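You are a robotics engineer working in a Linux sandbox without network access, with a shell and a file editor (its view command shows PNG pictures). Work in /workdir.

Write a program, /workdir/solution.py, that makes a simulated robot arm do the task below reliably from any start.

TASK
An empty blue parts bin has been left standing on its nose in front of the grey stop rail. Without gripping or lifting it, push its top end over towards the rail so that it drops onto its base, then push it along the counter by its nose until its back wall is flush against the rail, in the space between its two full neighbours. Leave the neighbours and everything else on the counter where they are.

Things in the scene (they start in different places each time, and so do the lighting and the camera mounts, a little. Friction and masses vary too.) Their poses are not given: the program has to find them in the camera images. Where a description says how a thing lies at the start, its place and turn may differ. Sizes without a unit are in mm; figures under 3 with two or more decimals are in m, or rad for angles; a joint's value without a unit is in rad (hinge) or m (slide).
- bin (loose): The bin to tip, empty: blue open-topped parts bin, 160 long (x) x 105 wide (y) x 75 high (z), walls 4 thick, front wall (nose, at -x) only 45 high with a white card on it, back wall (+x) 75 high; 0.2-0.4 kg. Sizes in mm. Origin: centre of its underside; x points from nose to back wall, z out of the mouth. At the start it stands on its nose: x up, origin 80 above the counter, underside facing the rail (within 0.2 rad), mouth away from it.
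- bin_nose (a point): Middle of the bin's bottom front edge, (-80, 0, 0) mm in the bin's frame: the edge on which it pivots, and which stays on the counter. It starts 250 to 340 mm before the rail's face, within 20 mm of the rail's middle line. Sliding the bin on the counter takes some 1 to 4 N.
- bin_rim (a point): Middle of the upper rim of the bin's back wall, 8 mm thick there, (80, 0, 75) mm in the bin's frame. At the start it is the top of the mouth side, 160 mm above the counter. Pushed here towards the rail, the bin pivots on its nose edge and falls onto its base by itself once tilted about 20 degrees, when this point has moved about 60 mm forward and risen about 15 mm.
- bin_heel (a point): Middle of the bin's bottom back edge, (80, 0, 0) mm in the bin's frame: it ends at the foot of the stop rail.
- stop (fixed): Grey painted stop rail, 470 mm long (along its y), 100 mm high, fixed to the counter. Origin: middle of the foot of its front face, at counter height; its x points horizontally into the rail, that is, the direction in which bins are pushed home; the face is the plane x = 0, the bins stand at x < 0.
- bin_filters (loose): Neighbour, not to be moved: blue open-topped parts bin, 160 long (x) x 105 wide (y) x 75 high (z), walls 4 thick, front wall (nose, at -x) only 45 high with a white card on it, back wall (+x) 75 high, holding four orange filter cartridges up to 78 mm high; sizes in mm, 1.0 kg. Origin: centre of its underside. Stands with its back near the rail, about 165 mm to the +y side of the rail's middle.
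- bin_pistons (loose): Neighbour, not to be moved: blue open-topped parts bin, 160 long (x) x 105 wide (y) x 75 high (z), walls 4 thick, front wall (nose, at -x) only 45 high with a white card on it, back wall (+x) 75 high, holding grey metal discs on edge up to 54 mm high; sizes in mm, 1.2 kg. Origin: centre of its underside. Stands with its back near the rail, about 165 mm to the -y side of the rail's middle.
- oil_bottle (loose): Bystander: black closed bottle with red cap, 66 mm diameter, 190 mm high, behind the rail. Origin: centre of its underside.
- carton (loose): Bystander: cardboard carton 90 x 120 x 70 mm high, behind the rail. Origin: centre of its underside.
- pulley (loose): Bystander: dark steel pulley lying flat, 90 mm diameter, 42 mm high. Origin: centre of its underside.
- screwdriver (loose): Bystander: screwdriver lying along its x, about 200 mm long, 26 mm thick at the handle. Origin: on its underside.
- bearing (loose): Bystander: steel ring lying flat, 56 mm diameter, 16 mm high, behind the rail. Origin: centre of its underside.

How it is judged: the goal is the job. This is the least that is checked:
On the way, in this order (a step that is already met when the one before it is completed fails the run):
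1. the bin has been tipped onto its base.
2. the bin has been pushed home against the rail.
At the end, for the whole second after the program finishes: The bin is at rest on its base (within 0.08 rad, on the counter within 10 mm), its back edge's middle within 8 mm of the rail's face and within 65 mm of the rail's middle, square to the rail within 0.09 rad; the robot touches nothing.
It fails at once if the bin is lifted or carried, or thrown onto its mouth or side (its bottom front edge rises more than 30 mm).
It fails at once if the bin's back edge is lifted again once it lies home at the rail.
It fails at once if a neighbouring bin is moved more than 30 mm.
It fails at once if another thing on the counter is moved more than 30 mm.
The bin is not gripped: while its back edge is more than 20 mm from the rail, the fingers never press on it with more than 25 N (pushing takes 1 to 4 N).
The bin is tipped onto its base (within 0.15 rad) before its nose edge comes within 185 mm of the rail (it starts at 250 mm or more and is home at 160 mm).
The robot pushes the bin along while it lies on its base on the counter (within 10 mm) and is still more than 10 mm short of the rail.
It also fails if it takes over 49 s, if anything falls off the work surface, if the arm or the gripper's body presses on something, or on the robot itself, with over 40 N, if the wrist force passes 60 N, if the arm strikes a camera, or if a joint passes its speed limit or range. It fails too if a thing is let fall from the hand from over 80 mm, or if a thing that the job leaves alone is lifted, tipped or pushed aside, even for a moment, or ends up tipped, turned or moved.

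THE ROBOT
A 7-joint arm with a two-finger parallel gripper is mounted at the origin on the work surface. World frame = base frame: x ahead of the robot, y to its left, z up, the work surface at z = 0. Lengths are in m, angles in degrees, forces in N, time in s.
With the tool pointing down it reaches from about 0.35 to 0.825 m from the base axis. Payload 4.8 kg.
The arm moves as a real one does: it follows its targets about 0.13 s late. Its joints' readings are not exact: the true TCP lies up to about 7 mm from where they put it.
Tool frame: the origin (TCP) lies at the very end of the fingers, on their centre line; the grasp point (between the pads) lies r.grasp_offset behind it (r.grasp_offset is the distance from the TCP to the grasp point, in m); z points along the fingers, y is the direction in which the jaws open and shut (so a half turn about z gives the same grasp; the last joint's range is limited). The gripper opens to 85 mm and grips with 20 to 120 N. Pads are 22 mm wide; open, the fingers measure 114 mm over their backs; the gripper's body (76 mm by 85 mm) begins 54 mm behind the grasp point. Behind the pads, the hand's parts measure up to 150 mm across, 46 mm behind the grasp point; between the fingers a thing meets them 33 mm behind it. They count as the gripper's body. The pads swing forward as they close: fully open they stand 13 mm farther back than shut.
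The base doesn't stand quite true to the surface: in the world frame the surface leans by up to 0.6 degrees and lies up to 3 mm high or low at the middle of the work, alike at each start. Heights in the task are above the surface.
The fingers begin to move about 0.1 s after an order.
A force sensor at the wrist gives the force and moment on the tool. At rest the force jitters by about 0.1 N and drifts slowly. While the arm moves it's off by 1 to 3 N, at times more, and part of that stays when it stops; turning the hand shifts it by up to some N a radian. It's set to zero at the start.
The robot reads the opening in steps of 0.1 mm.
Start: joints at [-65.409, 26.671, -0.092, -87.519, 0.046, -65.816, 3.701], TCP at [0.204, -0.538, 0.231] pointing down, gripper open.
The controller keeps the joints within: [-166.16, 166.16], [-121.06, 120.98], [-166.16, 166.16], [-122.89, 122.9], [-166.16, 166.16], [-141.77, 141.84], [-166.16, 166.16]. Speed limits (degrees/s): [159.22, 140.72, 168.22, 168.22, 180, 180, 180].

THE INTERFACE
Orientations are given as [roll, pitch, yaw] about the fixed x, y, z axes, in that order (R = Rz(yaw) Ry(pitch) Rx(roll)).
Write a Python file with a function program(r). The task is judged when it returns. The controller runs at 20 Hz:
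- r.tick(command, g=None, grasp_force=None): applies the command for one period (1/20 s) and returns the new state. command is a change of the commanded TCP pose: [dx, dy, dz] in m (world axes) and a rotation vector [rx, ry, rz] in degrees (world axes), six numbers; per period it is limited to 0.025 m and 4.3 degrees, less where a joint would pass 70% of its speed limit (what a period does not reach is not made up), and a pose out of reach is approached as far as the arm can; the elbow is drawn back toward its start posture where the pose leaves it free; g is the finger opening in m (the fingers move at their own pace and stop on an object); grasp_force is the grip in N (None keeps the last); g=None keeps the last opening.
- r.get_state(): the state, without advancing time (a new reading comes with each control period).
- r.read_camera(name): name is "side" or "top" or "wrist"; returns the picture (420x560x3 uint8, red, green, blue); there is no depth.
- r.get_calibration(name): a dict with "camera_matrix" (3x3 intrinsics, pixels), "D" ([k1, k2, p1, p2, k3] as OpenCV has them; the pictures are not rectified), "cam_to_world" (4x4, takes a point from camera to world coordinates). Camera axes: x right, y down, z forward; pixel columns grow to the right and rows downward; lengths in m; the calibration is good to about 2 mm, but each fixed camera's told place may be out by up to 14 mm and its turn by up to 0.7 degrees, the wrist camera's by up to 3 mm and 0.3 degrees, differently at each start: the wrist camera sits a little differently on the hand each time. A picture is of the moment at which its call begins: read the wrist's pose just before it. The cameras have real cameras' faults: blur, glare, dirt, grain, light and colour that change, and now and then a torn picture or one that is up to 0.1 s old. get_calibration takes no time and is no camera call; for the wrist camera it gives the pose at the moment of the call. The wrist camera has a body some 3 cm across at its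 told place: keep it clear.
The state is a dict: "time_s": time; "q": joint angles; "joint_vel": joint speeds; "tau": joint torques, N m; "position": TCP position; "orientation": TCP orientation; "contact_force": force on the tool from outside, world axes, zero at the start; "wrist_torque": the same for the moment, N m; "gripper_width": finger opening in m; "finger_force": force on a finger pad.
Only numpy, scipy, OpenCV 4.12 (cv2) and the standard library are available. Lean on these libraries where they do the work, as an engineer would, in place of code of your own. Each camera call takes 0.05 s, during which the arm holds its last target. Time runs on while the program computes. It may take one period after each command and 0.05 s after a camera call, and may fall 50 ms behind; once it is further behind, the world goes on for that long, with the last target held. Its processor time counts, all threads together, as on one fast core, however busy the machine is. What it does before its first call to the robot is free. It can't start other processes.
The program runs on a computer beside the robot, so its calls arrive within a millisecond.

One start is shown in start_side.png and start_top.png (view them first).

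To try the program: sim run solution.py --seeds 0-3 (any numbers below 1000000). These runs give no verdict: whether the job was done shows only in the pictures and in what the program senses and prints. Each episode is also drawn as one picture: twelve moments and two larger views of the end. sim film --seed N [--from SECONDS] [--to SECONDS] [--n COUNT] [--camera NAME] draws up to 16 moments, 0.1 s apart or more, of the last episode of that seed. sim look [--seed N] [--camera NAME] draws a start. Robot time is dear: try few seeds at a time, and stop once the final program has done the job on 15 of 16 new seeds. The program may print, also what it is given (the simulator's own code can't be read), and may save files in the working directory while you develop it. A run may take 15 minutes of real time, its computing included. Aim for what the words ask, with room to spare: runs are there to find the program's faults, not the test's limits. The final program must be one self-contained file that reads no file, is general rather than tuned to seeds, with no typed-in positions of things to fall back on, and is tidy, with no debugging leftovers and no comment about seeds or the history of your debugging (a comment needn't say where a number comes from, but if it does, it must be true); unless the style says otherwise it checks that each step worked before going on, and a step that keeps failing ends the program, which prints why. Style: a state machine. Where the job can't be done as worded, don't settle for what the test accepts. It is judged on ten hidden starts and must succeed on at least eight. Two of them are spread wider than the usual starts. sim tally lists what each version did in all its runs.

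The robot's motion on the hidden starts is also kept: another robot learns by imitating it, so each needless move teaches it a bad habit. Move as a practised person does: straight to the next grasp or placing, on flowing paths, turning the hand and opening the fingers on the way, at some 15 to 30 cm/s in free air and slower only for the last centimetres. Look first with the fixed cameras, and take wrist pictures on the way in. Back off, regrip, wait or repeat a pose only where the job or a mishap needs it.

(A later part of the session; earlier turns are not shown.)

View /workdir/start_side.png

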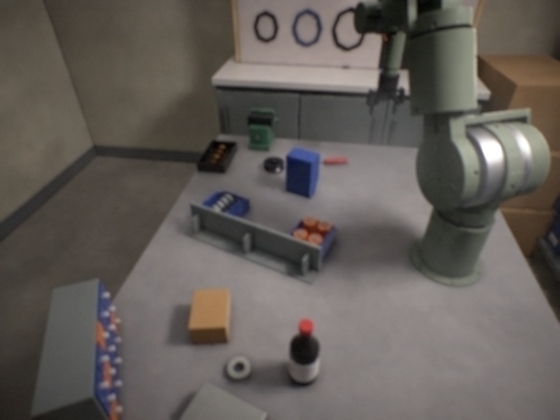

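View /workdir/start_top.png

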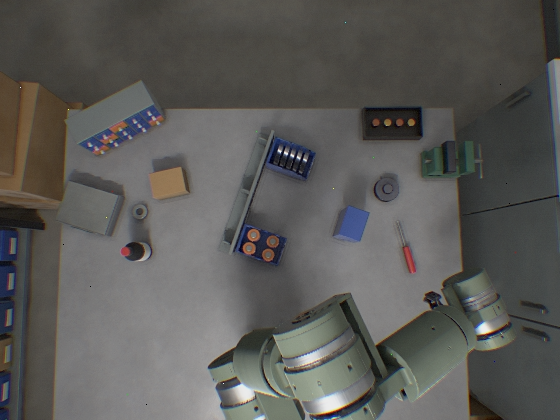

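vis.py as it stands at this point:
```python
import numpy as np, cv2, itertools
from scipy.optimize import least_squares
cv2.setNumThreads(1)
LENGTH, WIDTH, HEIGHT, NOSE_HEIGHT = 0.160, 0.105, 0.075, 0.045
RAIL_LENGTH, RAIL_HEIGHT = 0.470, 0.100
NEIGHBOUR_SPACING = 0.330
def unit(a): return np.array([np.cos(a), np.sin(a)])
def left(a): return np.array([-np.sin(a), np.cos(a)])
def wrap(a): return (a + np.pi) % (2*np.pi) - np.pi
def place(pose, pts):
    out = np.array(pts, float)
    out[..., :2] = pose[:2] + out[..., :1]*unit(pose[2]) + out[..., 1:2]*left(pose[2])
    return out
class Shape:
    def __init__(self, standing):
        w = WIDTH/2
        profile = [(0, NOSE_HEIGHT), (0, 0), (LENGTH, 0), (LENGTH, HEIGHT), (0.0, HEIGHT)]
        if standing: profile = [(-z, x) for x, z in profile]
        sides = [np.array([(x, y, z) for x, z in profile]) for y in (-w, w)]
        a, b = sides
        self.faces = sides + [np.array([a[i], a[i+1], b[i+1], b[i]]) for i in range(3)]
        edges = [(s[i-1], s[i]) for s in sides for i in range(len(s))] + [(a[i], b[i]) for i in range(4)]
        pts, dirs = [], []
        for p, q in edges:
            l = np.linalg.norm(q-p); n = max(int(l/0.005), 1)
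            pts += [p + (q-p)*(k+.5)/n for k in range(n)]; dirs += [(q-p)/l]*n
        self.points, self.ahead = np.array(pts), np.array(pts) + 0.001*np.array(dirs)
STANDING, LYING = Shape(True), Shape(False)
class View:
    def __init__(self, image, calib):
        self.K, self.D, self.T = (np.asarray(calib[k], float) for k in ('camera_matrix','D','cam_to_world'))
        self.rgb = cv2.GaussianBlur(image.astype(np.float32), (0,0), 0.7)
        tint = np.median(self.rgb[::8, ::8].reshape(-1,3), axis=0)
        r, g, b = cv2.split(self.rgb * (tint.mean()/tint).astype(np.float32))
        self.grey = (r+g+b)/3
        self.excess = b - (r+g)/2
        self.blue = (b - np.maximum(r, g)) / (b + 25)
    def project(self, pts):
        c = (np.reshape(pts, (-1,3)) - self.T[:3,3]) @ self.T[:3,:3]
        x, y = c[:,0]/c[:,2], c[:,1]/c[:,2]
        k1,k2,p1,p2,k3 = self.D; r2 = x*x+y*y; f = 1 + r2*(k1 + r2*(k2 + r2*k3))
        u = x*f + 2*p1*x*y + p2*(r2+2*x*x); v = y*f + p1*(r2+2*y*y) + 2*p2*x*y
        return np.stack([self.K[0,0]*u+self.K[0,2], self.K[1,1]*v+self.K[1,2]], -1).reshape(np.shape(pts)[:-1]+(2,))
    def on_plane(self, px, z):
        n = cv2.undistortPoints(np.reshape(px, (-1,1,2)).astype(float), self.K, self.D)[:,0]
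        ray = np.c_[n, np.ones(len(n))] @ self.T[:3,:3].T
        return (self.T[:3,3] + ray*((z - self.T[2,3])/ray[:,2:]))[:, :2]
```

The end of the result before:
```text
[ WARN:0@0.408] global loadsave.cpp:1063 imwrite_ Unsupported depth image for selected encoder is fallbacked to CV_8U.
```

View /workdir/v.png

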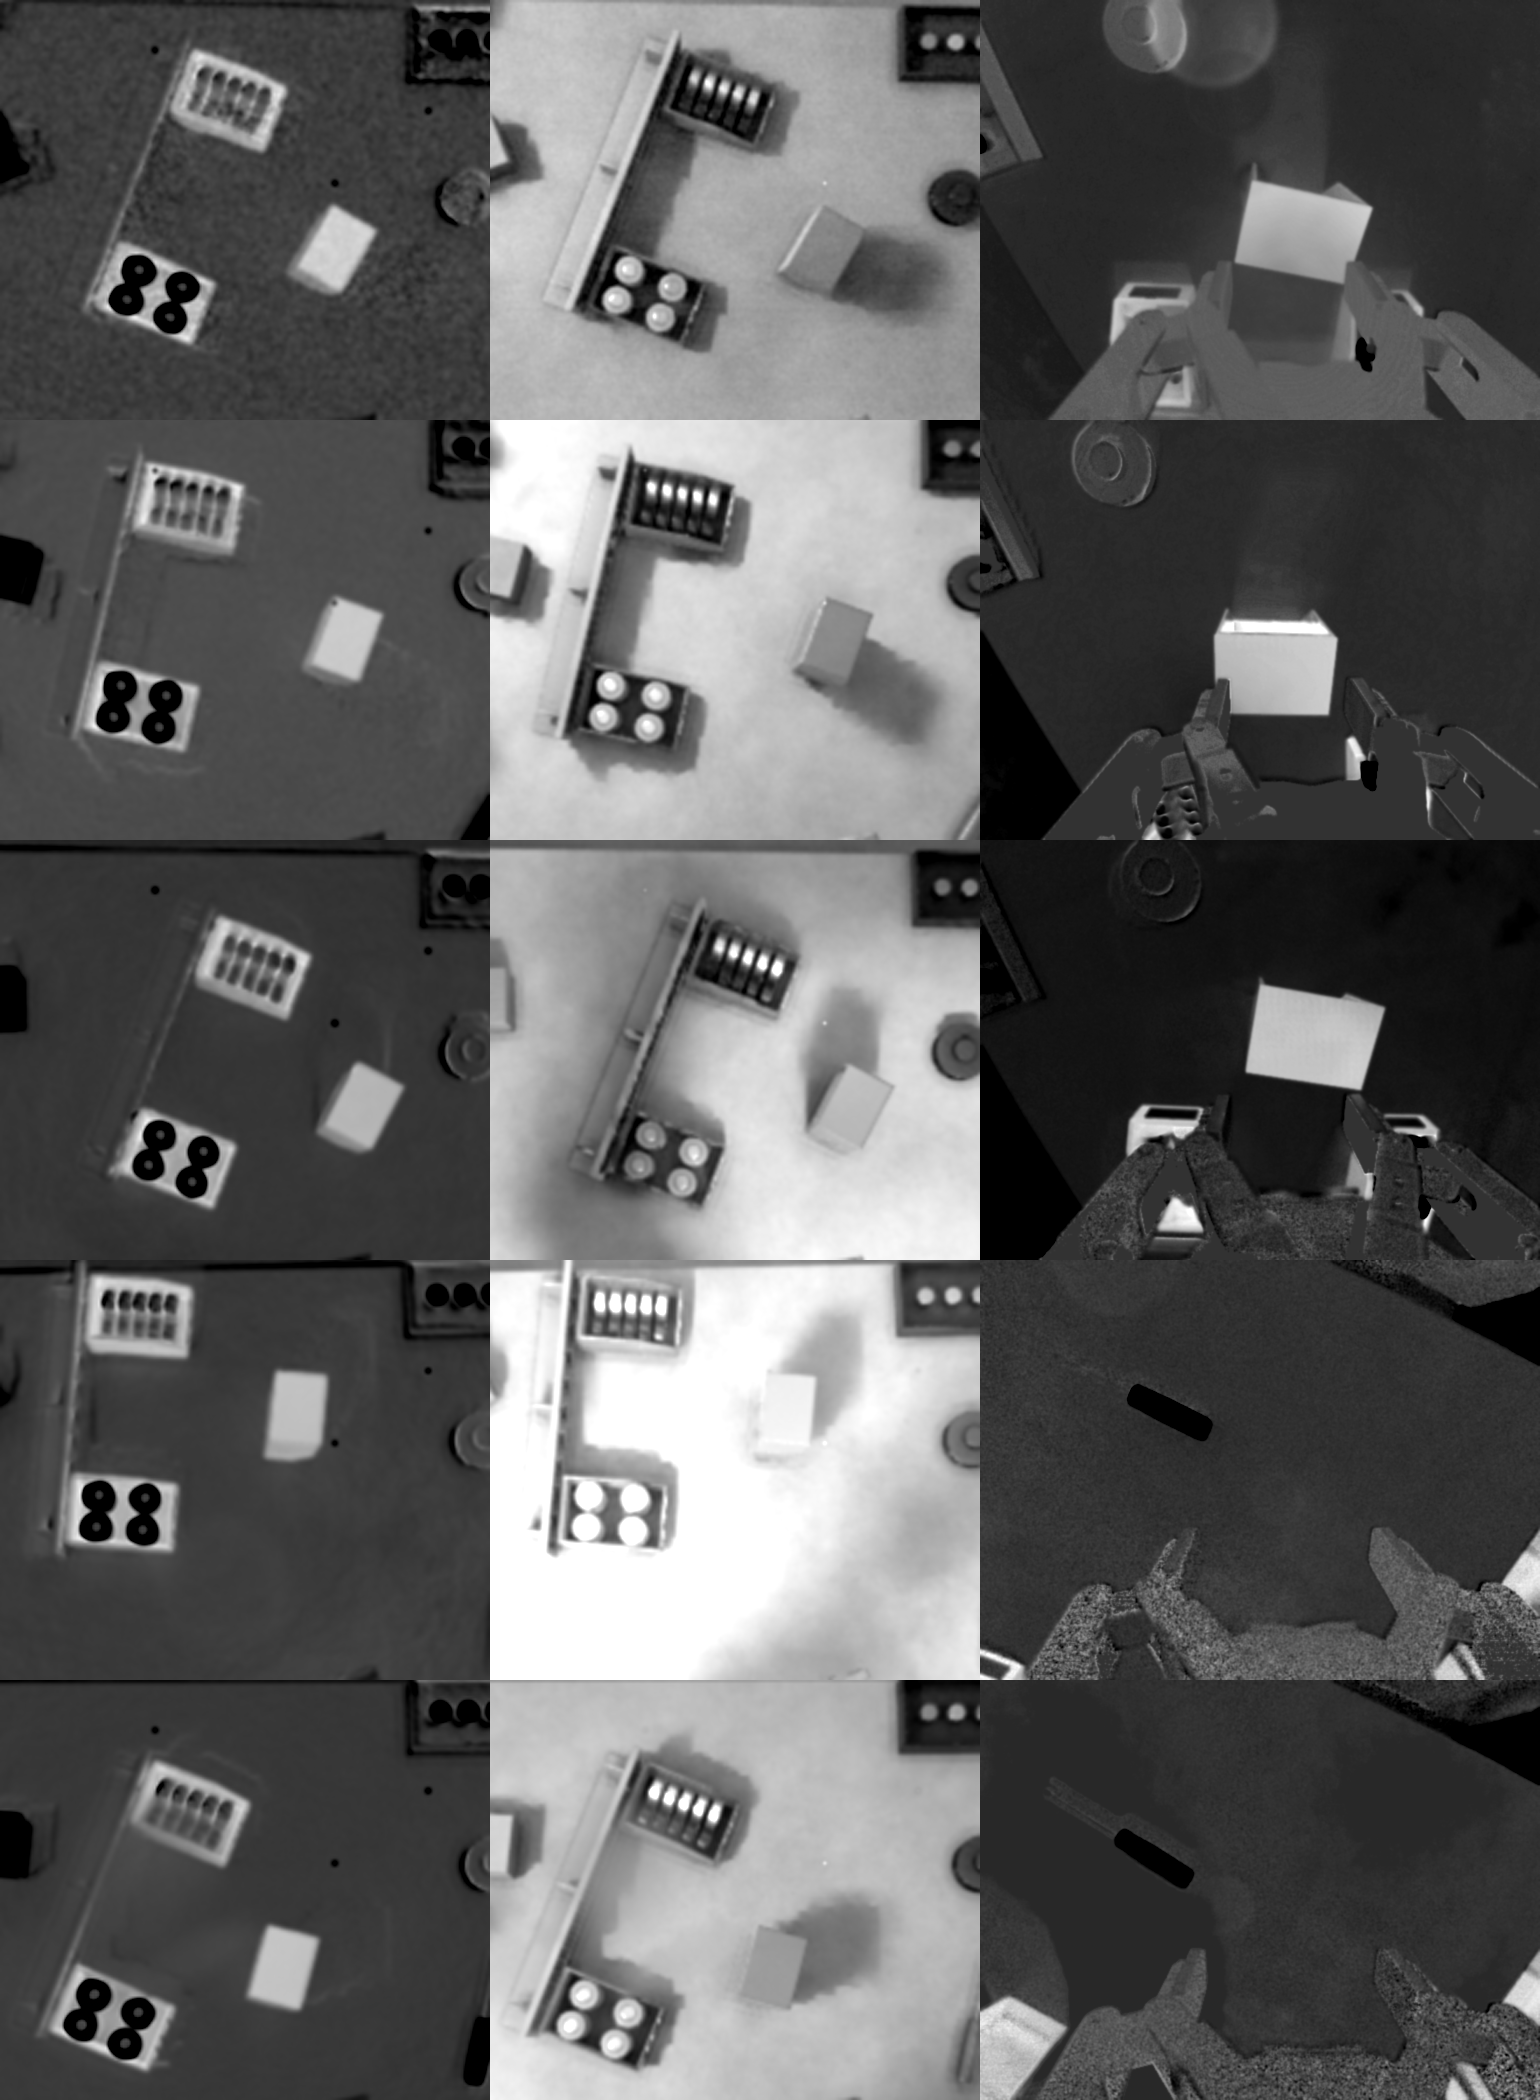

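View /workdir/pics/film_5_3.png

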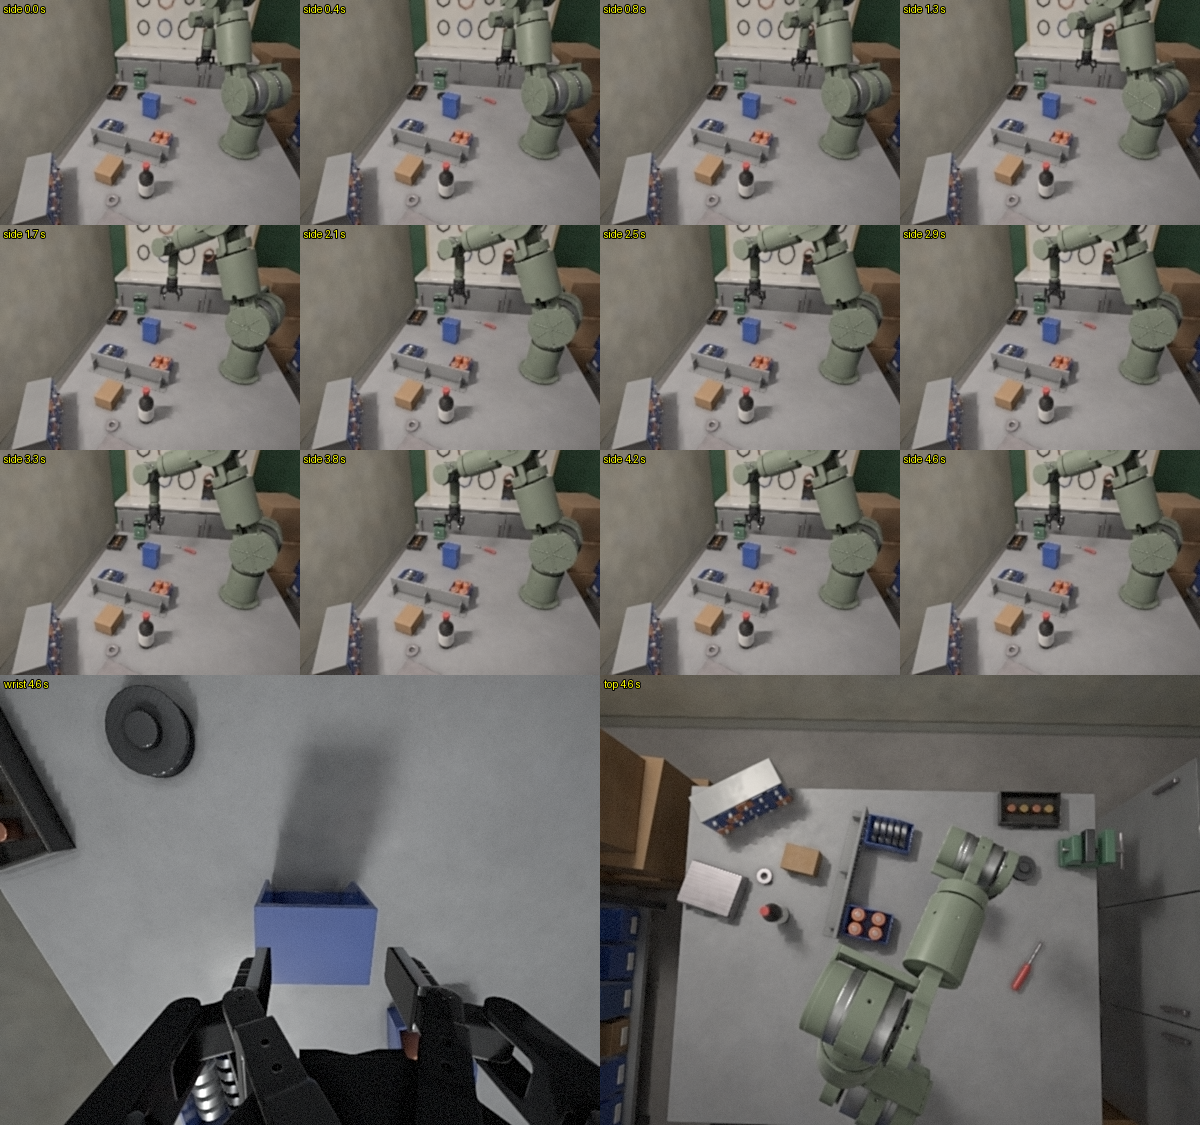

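```bash
cd /workdir; sed -i 's/(0.0, HEIGHT)\]/(0.04, HEIGHT)]/' vis.py; cat >> vis.py <<'E'

def sample(img, px):
    px = px.astype(np.float32)
    return cv2.remap(img, px[...,0], px[...,1], cv2.INTER_LINEAR, borderMode=cv2.BORDER_REPLICATE)

def outline(view, shape, pose):
    mask = np.zeros(view.blue.shape, np.uint8)
    for f in shape.faces:
        cv2.fillConvexPoly(mask, np.round(view.project(place(pose, f))*16).astype(np.int32), 255, shift=4)
    px = view.project(place(pose, shape.points))
    t = view.project(place(pose, shape.ahead)) - px
    size = np.linalg.norm(t, axis=1, keepdims=True)
    n = t[:, ::-1]*[1,-1]/(size+1e-9)
    side = sample(mask, px[:,None] + n[:,None]*np.array([-2.,2.])[:,None]) > 127
    keep = (side[:,0] != side[:,1]) & (size[:,0] > 0.3*np.median(size))
    keep &= np.all((px > 3) & (px < np.array(mask.shape[::-1]) - 4), axis=1)
    n[side[:,1]] *= -1
    return shape.points[keep], px[keep], n[keep]

def fit_bin(view, shape, pose, reaches):
    pose = np.array(pose, float)
    for reach in reaches:
        pts, px, n = outline(view, shape, pose)
        if len(pts) < 20: return pose, 0.
        steps = np.arange(-reach-2, reach+2.1, .5)
        prof = sample(view.blue, px[:,None] + n[:,None]*steps[:,None])
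        drop = prof[:, :-8] - prof[:, 8:]
        slope = drop + prof[:, 2:-6] - prof[:, 6:-2]
        k = slope.argmax(1); i = np.arange(len(k))
        ok = (drop[i,k] > 0.12) & (prof[i,k+8] < 0.2)
        if ok.sum() < 20: return pose, 0.
        edge = px + n*steps[k+4][:,None]
        res = lambda p: np.sum((view.project(place(p, pts[ok])) - edge[ok])*n[ok], axis=1)
        pose = least_squares(res, pose, loss='cauchy', f_scale=max(1., reach/6), x_scale=[.001,.001,.02], max_nfev=6).x
    view.dbg = (px, edge, ok)
    return pose, np.sum(np.abs(res(pose)) < 1.5)/len(pts)

def blobs(view):
    m = cv2.morphologyEx((view.blue > 0.17).astype(np.uint8), cv2.MORPH_CLOSE, np.ones((3,3),np.uint8))
    out = []
    for c in cv2.findContours(m, cv2.RETR_EXTERNAL, cv2.CHAIN_APPROX_SIMPLE)[0]:
        if len(c) < 4: continue
        hull = view.on_plane(cv2.convexHull(c), 0.06).astype(np.float32)
        M = cv2.moments(hull)
        if 0.006 < M['m00'] < 0.035: out.append(np.array([M['m10'], M['m01']])/M['m00'])
    return out
def layout(view):
    best = None
    for a, b, c in itertools.permutations(blobs(view), 3):
        d = a-b; yaw = np.arctan2(-d[0], d[1]); rel = (a+b)/2 - c
        cost = np.hypot(np.hypot((np.linalg.norm(d)-NEIGHBOUR_SPACING)/.02, rel@left(yaw)/.03), (rel@unit(yaw) - .25)/.05)
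        if best is None or cost < best[0]: best = cost, a, b, c, yaw
    return best
E
cat > t1.py <<'E'
import pickle,glob,time
from vis import *
import matplotlib; matplotlib.use('Agg')
E
cat > t1.py <<'E'
import pickle,glob,time
from vis import *
np.set_printoptions(precision=4,suppress=True,linewidth=200)
def draw(im,v,sc,off=(0,0)):
    px,e,ok=v.dbg
    for p,q,k in zip(px,e,ok):
        cv2.circle(im,tuple(((p-off+.5)*sc).astype(int)),1,(0,255,0) if k else (255,0,0),-1)
rows=[]
for f in sorted(glob.glob('d/q*'))+sorted(glob.glob('d/p*')):
    o=pickle.load(open(f,'rb')); t0=time.time()
    v=View(np.mean(o['top'][1],0),o['top'][0])
    cost,a,b,c,yaw=layout(v)
    im=cv2.resize(o['top'][1][0][100:290,190:380],None,fx=3,fy=3,interpolation=cv2.INTER_CUBIC)
    P=[]
    for sh,p in ((LYING,a-.08*unit(yaw)),(LYING,b-.08*unit(yaw)),(STANDING,c+.04*unit(yaw))):
        p,q=fit_bin(v,sh,[*p,yaw],(8,5,3,2)); P.append(p); draw(im,v,3,(190,100)); print(p,q)
    print(f,cost,yaw,time.time()-t0)
    heel=[p[:2]+.16*unit(p[2]) for p in P[:2]]; d=heel[0]-heel[1]; yaw=np.arctan2(-d[0],d[1]); mid=np.mean(heel,0)
    print('yaw',yaw,np.linalg.norm(d))
    X,Y=np.meshgrid(np.arange(-.06,.08,.001),np.arange(-.28,.28,.001))
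    rect=sample(v.rgb,v.project(place([*mid,yaw][:] and np.array([*mid,yaw]),np.dstack([X,Y,X*0+.1]))))
    rect=cv2.resize(rect,(420,570)); rect[::8,180]=(255,0,0)
    w=np.zeros((570,570,3),np.uint8)
    if 'w' in o:
        t0=time.time(); wv=View(o['w'][1][2],o['w'][1][1]); p,q=fit_bin(wv,STANDING,P[2],(35,15,6,3)); print('wrist',p,q,p-P[2],time.time()-t0)
        w=cv2.resize(o['w'][1][2][120:310,210:400],None,fx=3,fy=3); draw(w,wv,3,(210,120))
    rows.append(np.hstack([im,np.clip(rect,0,255).astype(np.uint8),w]))
cv2.imwrite('v.png',np.vstack(rows[:3])[...,::-1]);cv2.imwrite('v2.png',np.vstack(rows[3:])[...,::-1])
E
python3 t1.py
```

View /workdir/v.png

View /workdir/v2.png

```text
[ 0.4492 -0.0136  1.159 ] 0.47368421052631576
[ 0.757  -0.166   1.2426] 0.972027972027972
[ 0.5501 -0.2163  1.0359] 0.9354838709677419
d/q_2177.pkl 0.6175909328016659 1.1386401501861836 0.05850505828857422
yaw 1.107362422480961 0.3301683254465194
wrist [ 0.5443 -0.21    1.0684] 0.6513157894736842 [-0.0058  0.0063  0.0324] 0.01883101463317871
[ 0.6615 -0.3063 -3.5105] 0.3680555555555556
[ 0.4935  0.1331 -2.1745] 0.3076923076923077
[ 0.7302  0.0359 -3.327 ] 0.5746268656716418
d/q_2179.pkl 0.8421700494440789 -2.808489018950725 0.05291032791137695
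yaw -2.728635249251826 0.2729227355974362
wrist [ 0.8212  0.0573 -4.4542] 0.0 [ 0.091   0.0214 -1.1272] 0.009590625762939453
Traceback (most recent call last):
  File "/workdir/t1.py", line 26, in <module>
    w=cv2.resize(o['w'][1][2][120:310,210:400],None,fx=3,fy=3); draw(w,wv,3,(210,120))
                                                                ~~~~^^^^^^^^^^^^^^^^^^
  File "/workdir/t1.py", line 5, in draw
    px,e,ok=v.dbg
            ^^^^^
AttributeError: 'View' object has no attribute 'dbg'
```

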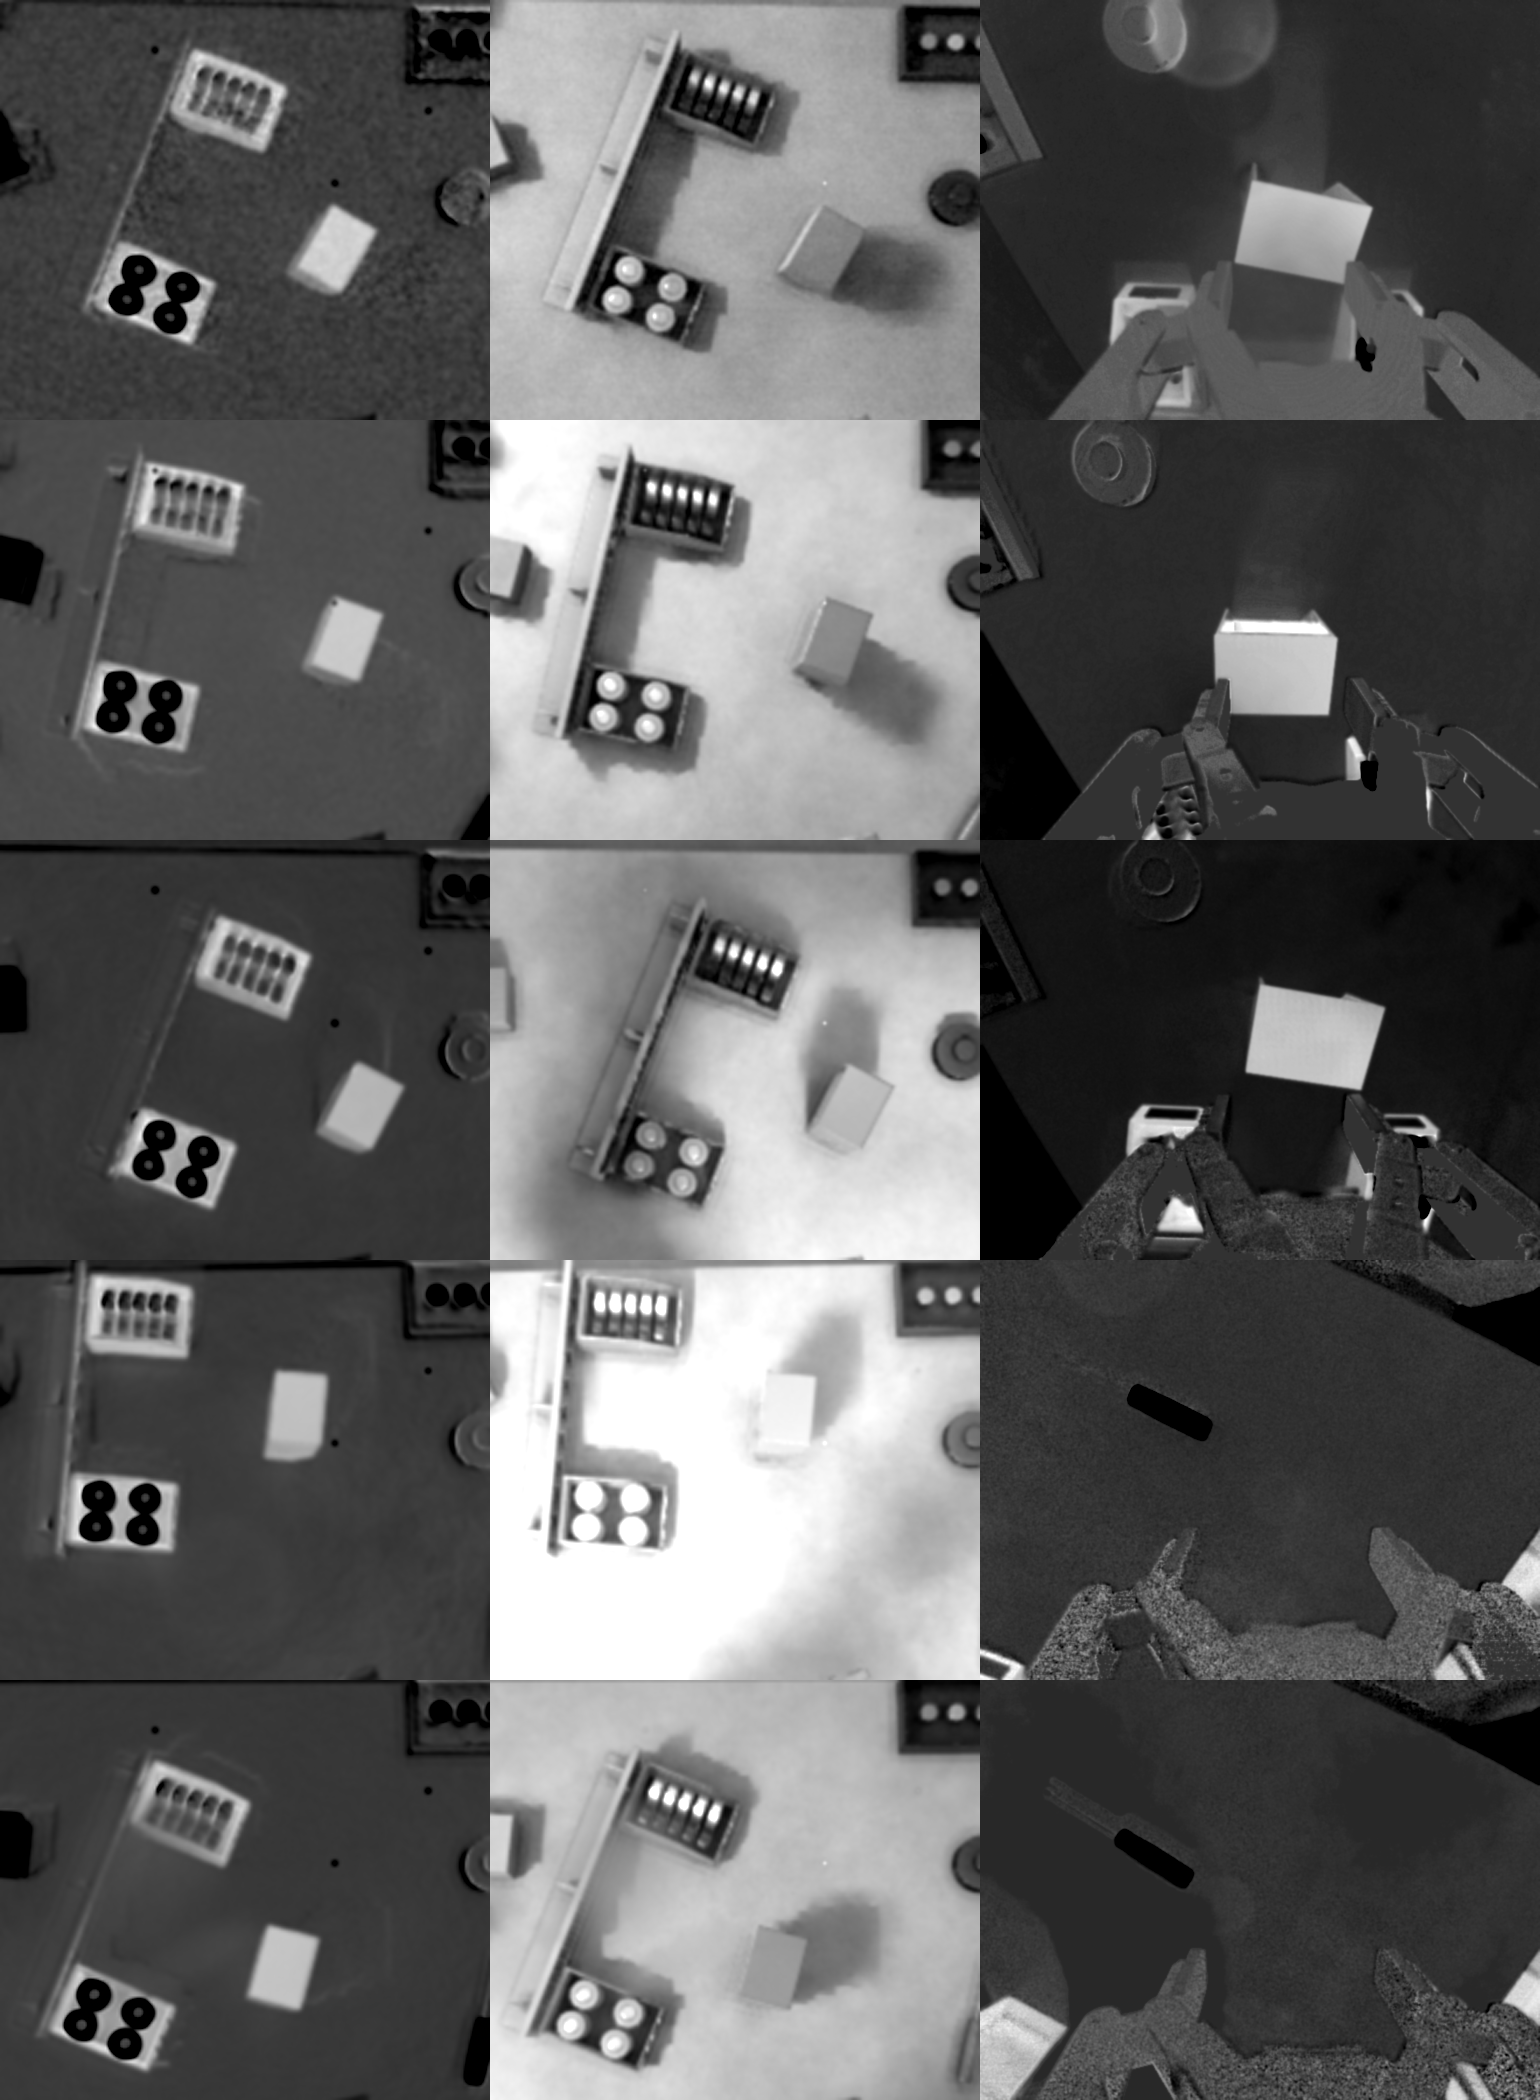

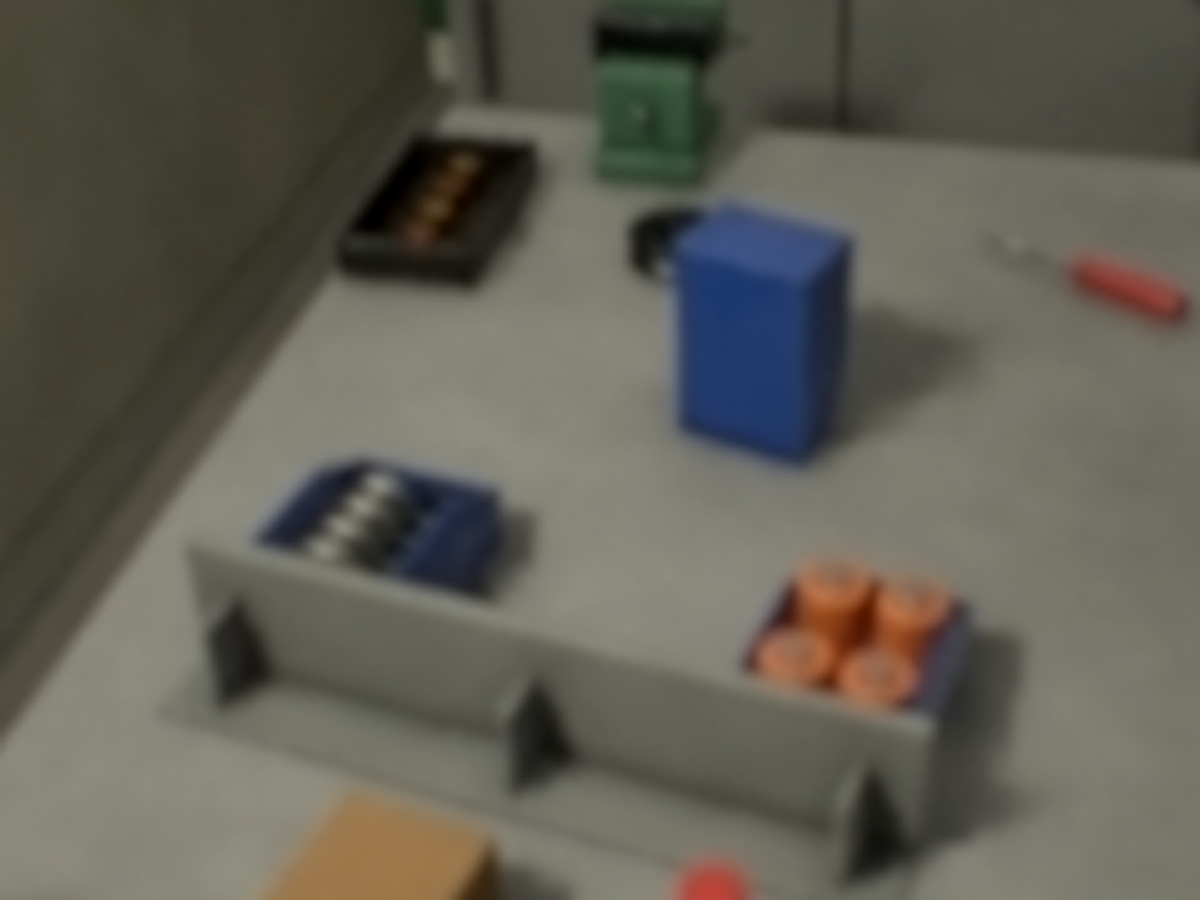

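```bash
cd /workdir; python3 - <<'E'
s=open('vis.py').read()
s=s[:s.index('def blobs')]
s=s.replace("        self.excess = b - (r+g)/2\n","        self.orange = (r - np.maximum(g, b)) / (r + 25)\n")
s=s.replace("self.blue = (b - np.maximum(r, g)) / (b + 25)","self.blue = np.clip((b - np.maximum(r, g)) / (b + 25), 0, 0.45)")
s+='''
def blobs(view):
    blue, orange = view.blue > 0.17, view.orange > 0.2
    m = cv2.morphologyEx((blue | orange).astype(np.uint8), cv2.MORPH_CLOSE, np.ones((3,3),np.uint8))
    out = []
    for c in cv2.findContours(m, cv2.RETR_EXTERNAL, cv2.CHAIN_APPROX_SIMPLE)[0]:
        if cv2.contourArea(c) < 200: continue
        hull = cv2.convexHull(c)
        M = cv2.moments(view.on_plane(hull, 0.06).astype(np.float32))
        inside = cv2.fillConvexPoly(np.zeros_like(m), hull, 1)
        b, o = blue[inside>0].mean(), orange[inside>0].mean()
        if 0.006 < M['m00'] < 0.035 and b > 0.15:
            out.append((np.array([M['m10'], M['m01']])/M['m00'], o))
            core = cv2.erode(inside, np.ones((5,5),np.uint8)) > 0
            view.blue[core] = np.maximum(view.blue[core], 0.3)
            print('blob',out[-1],b,M['m00'])
    return out
def layout(view):
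    best = None
    for (a,o), (b,_), (c,_) in itertools.permutations(blobs(view), 3):
        if o < 0.12: continue
        d = a-b; yaw = np.arctan2(-d[0], d[1]); rel = (a+b)/2 - c
        cost = np.hypot(np.hypot((np.linalg.norm(d)-NEIGHBOUR_SPACING)/.02, rel@left(yaw)/.03), (rel@unit(yaw) - .25)/.05)
        if best is None or cost < best[0]: best = cost, a, b, c, yaw
    return best
'''
open('vis.py','w').write(s)
E
python3 t1.py
```

View /workdir/v.png

View /workdir/v2.png

```text
blob (array([-0.098, -0.293]), np.float64(0.1834862385321101)) 0.2599388379204893 0.006779130802260058
blob (array([0.3718, 0.9141]), np.float64(0.0)) 0.6926790024135157 0.015128699506280263
blob (array([0.4689, 0.03  ]), np.float64(0.2749185667752443)) 0.48469055374592834 0.0194702832801929
blob (array([ 0.538 , -0.2562]), np.float64(0.0)) 0.9559675550405562 0.011123423005139133
blob (array([ 0.7803, -0.0851]), np.float64(0.0)) 0.6 0.021111202633487626
blob (array([0.8621, 0.5143]), np.float64(0.09334126040428062)) 0.5766944114149821 0.023416215478158975
[ 0.438  -0.0517  1.2003] 0.8125
[ 0.7571 -0.1658  1.2409] 0.958041958041958
[ 0.5495 -0.2162  1.0425] 0.9456521739130435
d/q_2177.pkl 0.1646968938387529 1.216867595796676 0.07395768165588379
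yaw 1.2275075898875598 0.3324364169568181
wrist [ 0.5443 -0.2101  1.0661] 0.6535947712418301 [-0.0052  0.0062  0.0235] 0.027913808822631836
blob (array([-0.1239, -0.2929]), np.float64(0.14767932489451477)) 0.2630098452883263 0.0075384533412340415
blob (array([-0.1233,  0.8928]), np.float64(0.0)) 0.7473200612557427 0.015159518748378453
blob (array([0.0423, 0.816 ]), np.float64(0.0)) 0.6680161943319838 0.010460083299524081
blob (array([0.448 , 0.0685]), np.float64(0.27191298784388995)) 0.48240563019833654 0.019729637483262924
blob (array([ 0.5596, -0.254 ]), np.float64(0.0)) 0.9427207637231504 0.010606525302751413
blob (array([0.7691, 0.0006]), np.float64(0.0)) 0.616846105129829 0.021262782906765282
[ 0.4303 -0.0171  1.3649] 0.7936507936507936
[ 0.7591 -0.0844  1.4115] 0.7368421052631579
[ 0.5767 -0.2168  1.2204] 0.6867469879518072
d/q_2179.pkl 0.9399259310766573 1.3622561211120545 0.06068539619445801
yaw 1.368535674403444 0.3281133799104513
wrist [ 0.5669 -0.1958  1.244 ] 0.656934306569343 [-0.0098  0.021   0.0236] 0.018553495407104492
blob (array([-0.105 ,  0.9021]), np.float64(0.0)) 0.7859391395592865 0.010678526691996038
blob (array([0.4201, 0.0159]), np.float64(0.265406162464986)) 0.48179271708683474 0.017453492954953825
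blob (array([ 0.4981, -0.2717]), np.float64(0.0)) 0.9565217391304348 0.010005404557293263
blob (array([ 0.7221, -0.1019]), np.float64(0.0)) 0.6014084507042253 0.018859209043749797
blob (array([0.8374, 0.505 ]), np.float64(0.1467645096731154)) 0.5550366911274183 0.02121660407263093
[ 0.3918 -0.0617  1.2046] 0.8461538461538461
[ 0.6967 -0.1788  1.2115] 0.9714285714285714
[ 0.5097 -0.2305  1.0873] 1.0
d/q_2180.pkl 0.6196264796147543 1.1987707638022989 0.06210732460021973
yaw 1.2041227365776224 0.32551200828723564
wrist [ 0.5243 -0.2377  1.0667] 0.6850393700787402 [ 0.0146 -0.0072 -0.0207] 0.017660140991210938
blob (array([-0.0994,  0.9199]), np.float64(0.008962868117797696)) 0.704225352112676 0.008599401439177146
blob (array([0.1394, 0.8485]), np.float64(0.0)) 0.5898400752587017 0.010809992729767792
blob (array([0.2896, 0.9343]), np.float64(0.004051863857374392)) 0.809967585089141 0.03090587081303542
blob (array([0.5171, 0.1095]), np.float64(0.21377245508982035)) 0.5017964071856288 0.02119809353067542
blob (array([ 0.6636, -0.176 ]), np.float64(0.0)) 0.9610244988864143 0.011564436281039647
blob (array([0.8262, 0.0813]), np.float64(0.0)) 0.5975056689342404 0.024314240283489885
blob (array([0.8303, 0.5251]), np.float64(0.14476190476190476)) 0.5815873015873015 0.02182168581659294
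[0.5071 0.0208 1.4631] 0.7884615384615384
[ 0.829  -0.0088  1.4886] 0.7080745341614907
[ 0.6593 -0.1345  1.4263] 0.9416058394160584
d/p0_866.pkl 1.2040094846457126 1.4798812644806538 0.06737685203552246
yaw 1.4791932916175825 0.31908752576461896
blob (array([0.4005, 0.0915]), np.float64(0.24774774774774774)) 0.47297297297297297 0.018623124102162464
blob (array([0.3262, 0.903 ]), np.float64(0.0)) 0.6783068783068783 0.022670543577660407
blob (array([ 0.4729, -0.1736]), np.float64(0.0)) 0.9510403916768666 0.009717147406438698
blob (array([ 0.7192, -0.0318]), np.float64(0.0)) 0.48975409836065575 0.019029503326924047
blob (array([0.8641, 0.5022]), np.float64(0.06734006734006734)) 0.5575757575757576 0.019869462630126122
[0.3668 0.0152 1.1442] 0.8648648648648649
[ 0.6885 -0.1077  1.1793] 0.8045112781954887
[ 0.4796 -0.1325  1.2829] 1.0
d/p1_865.pkl 0.8600216218302468 1.2017275846036712 0.06386351585388184
yaw 1.2068102204905022 0.3386919590458049
```

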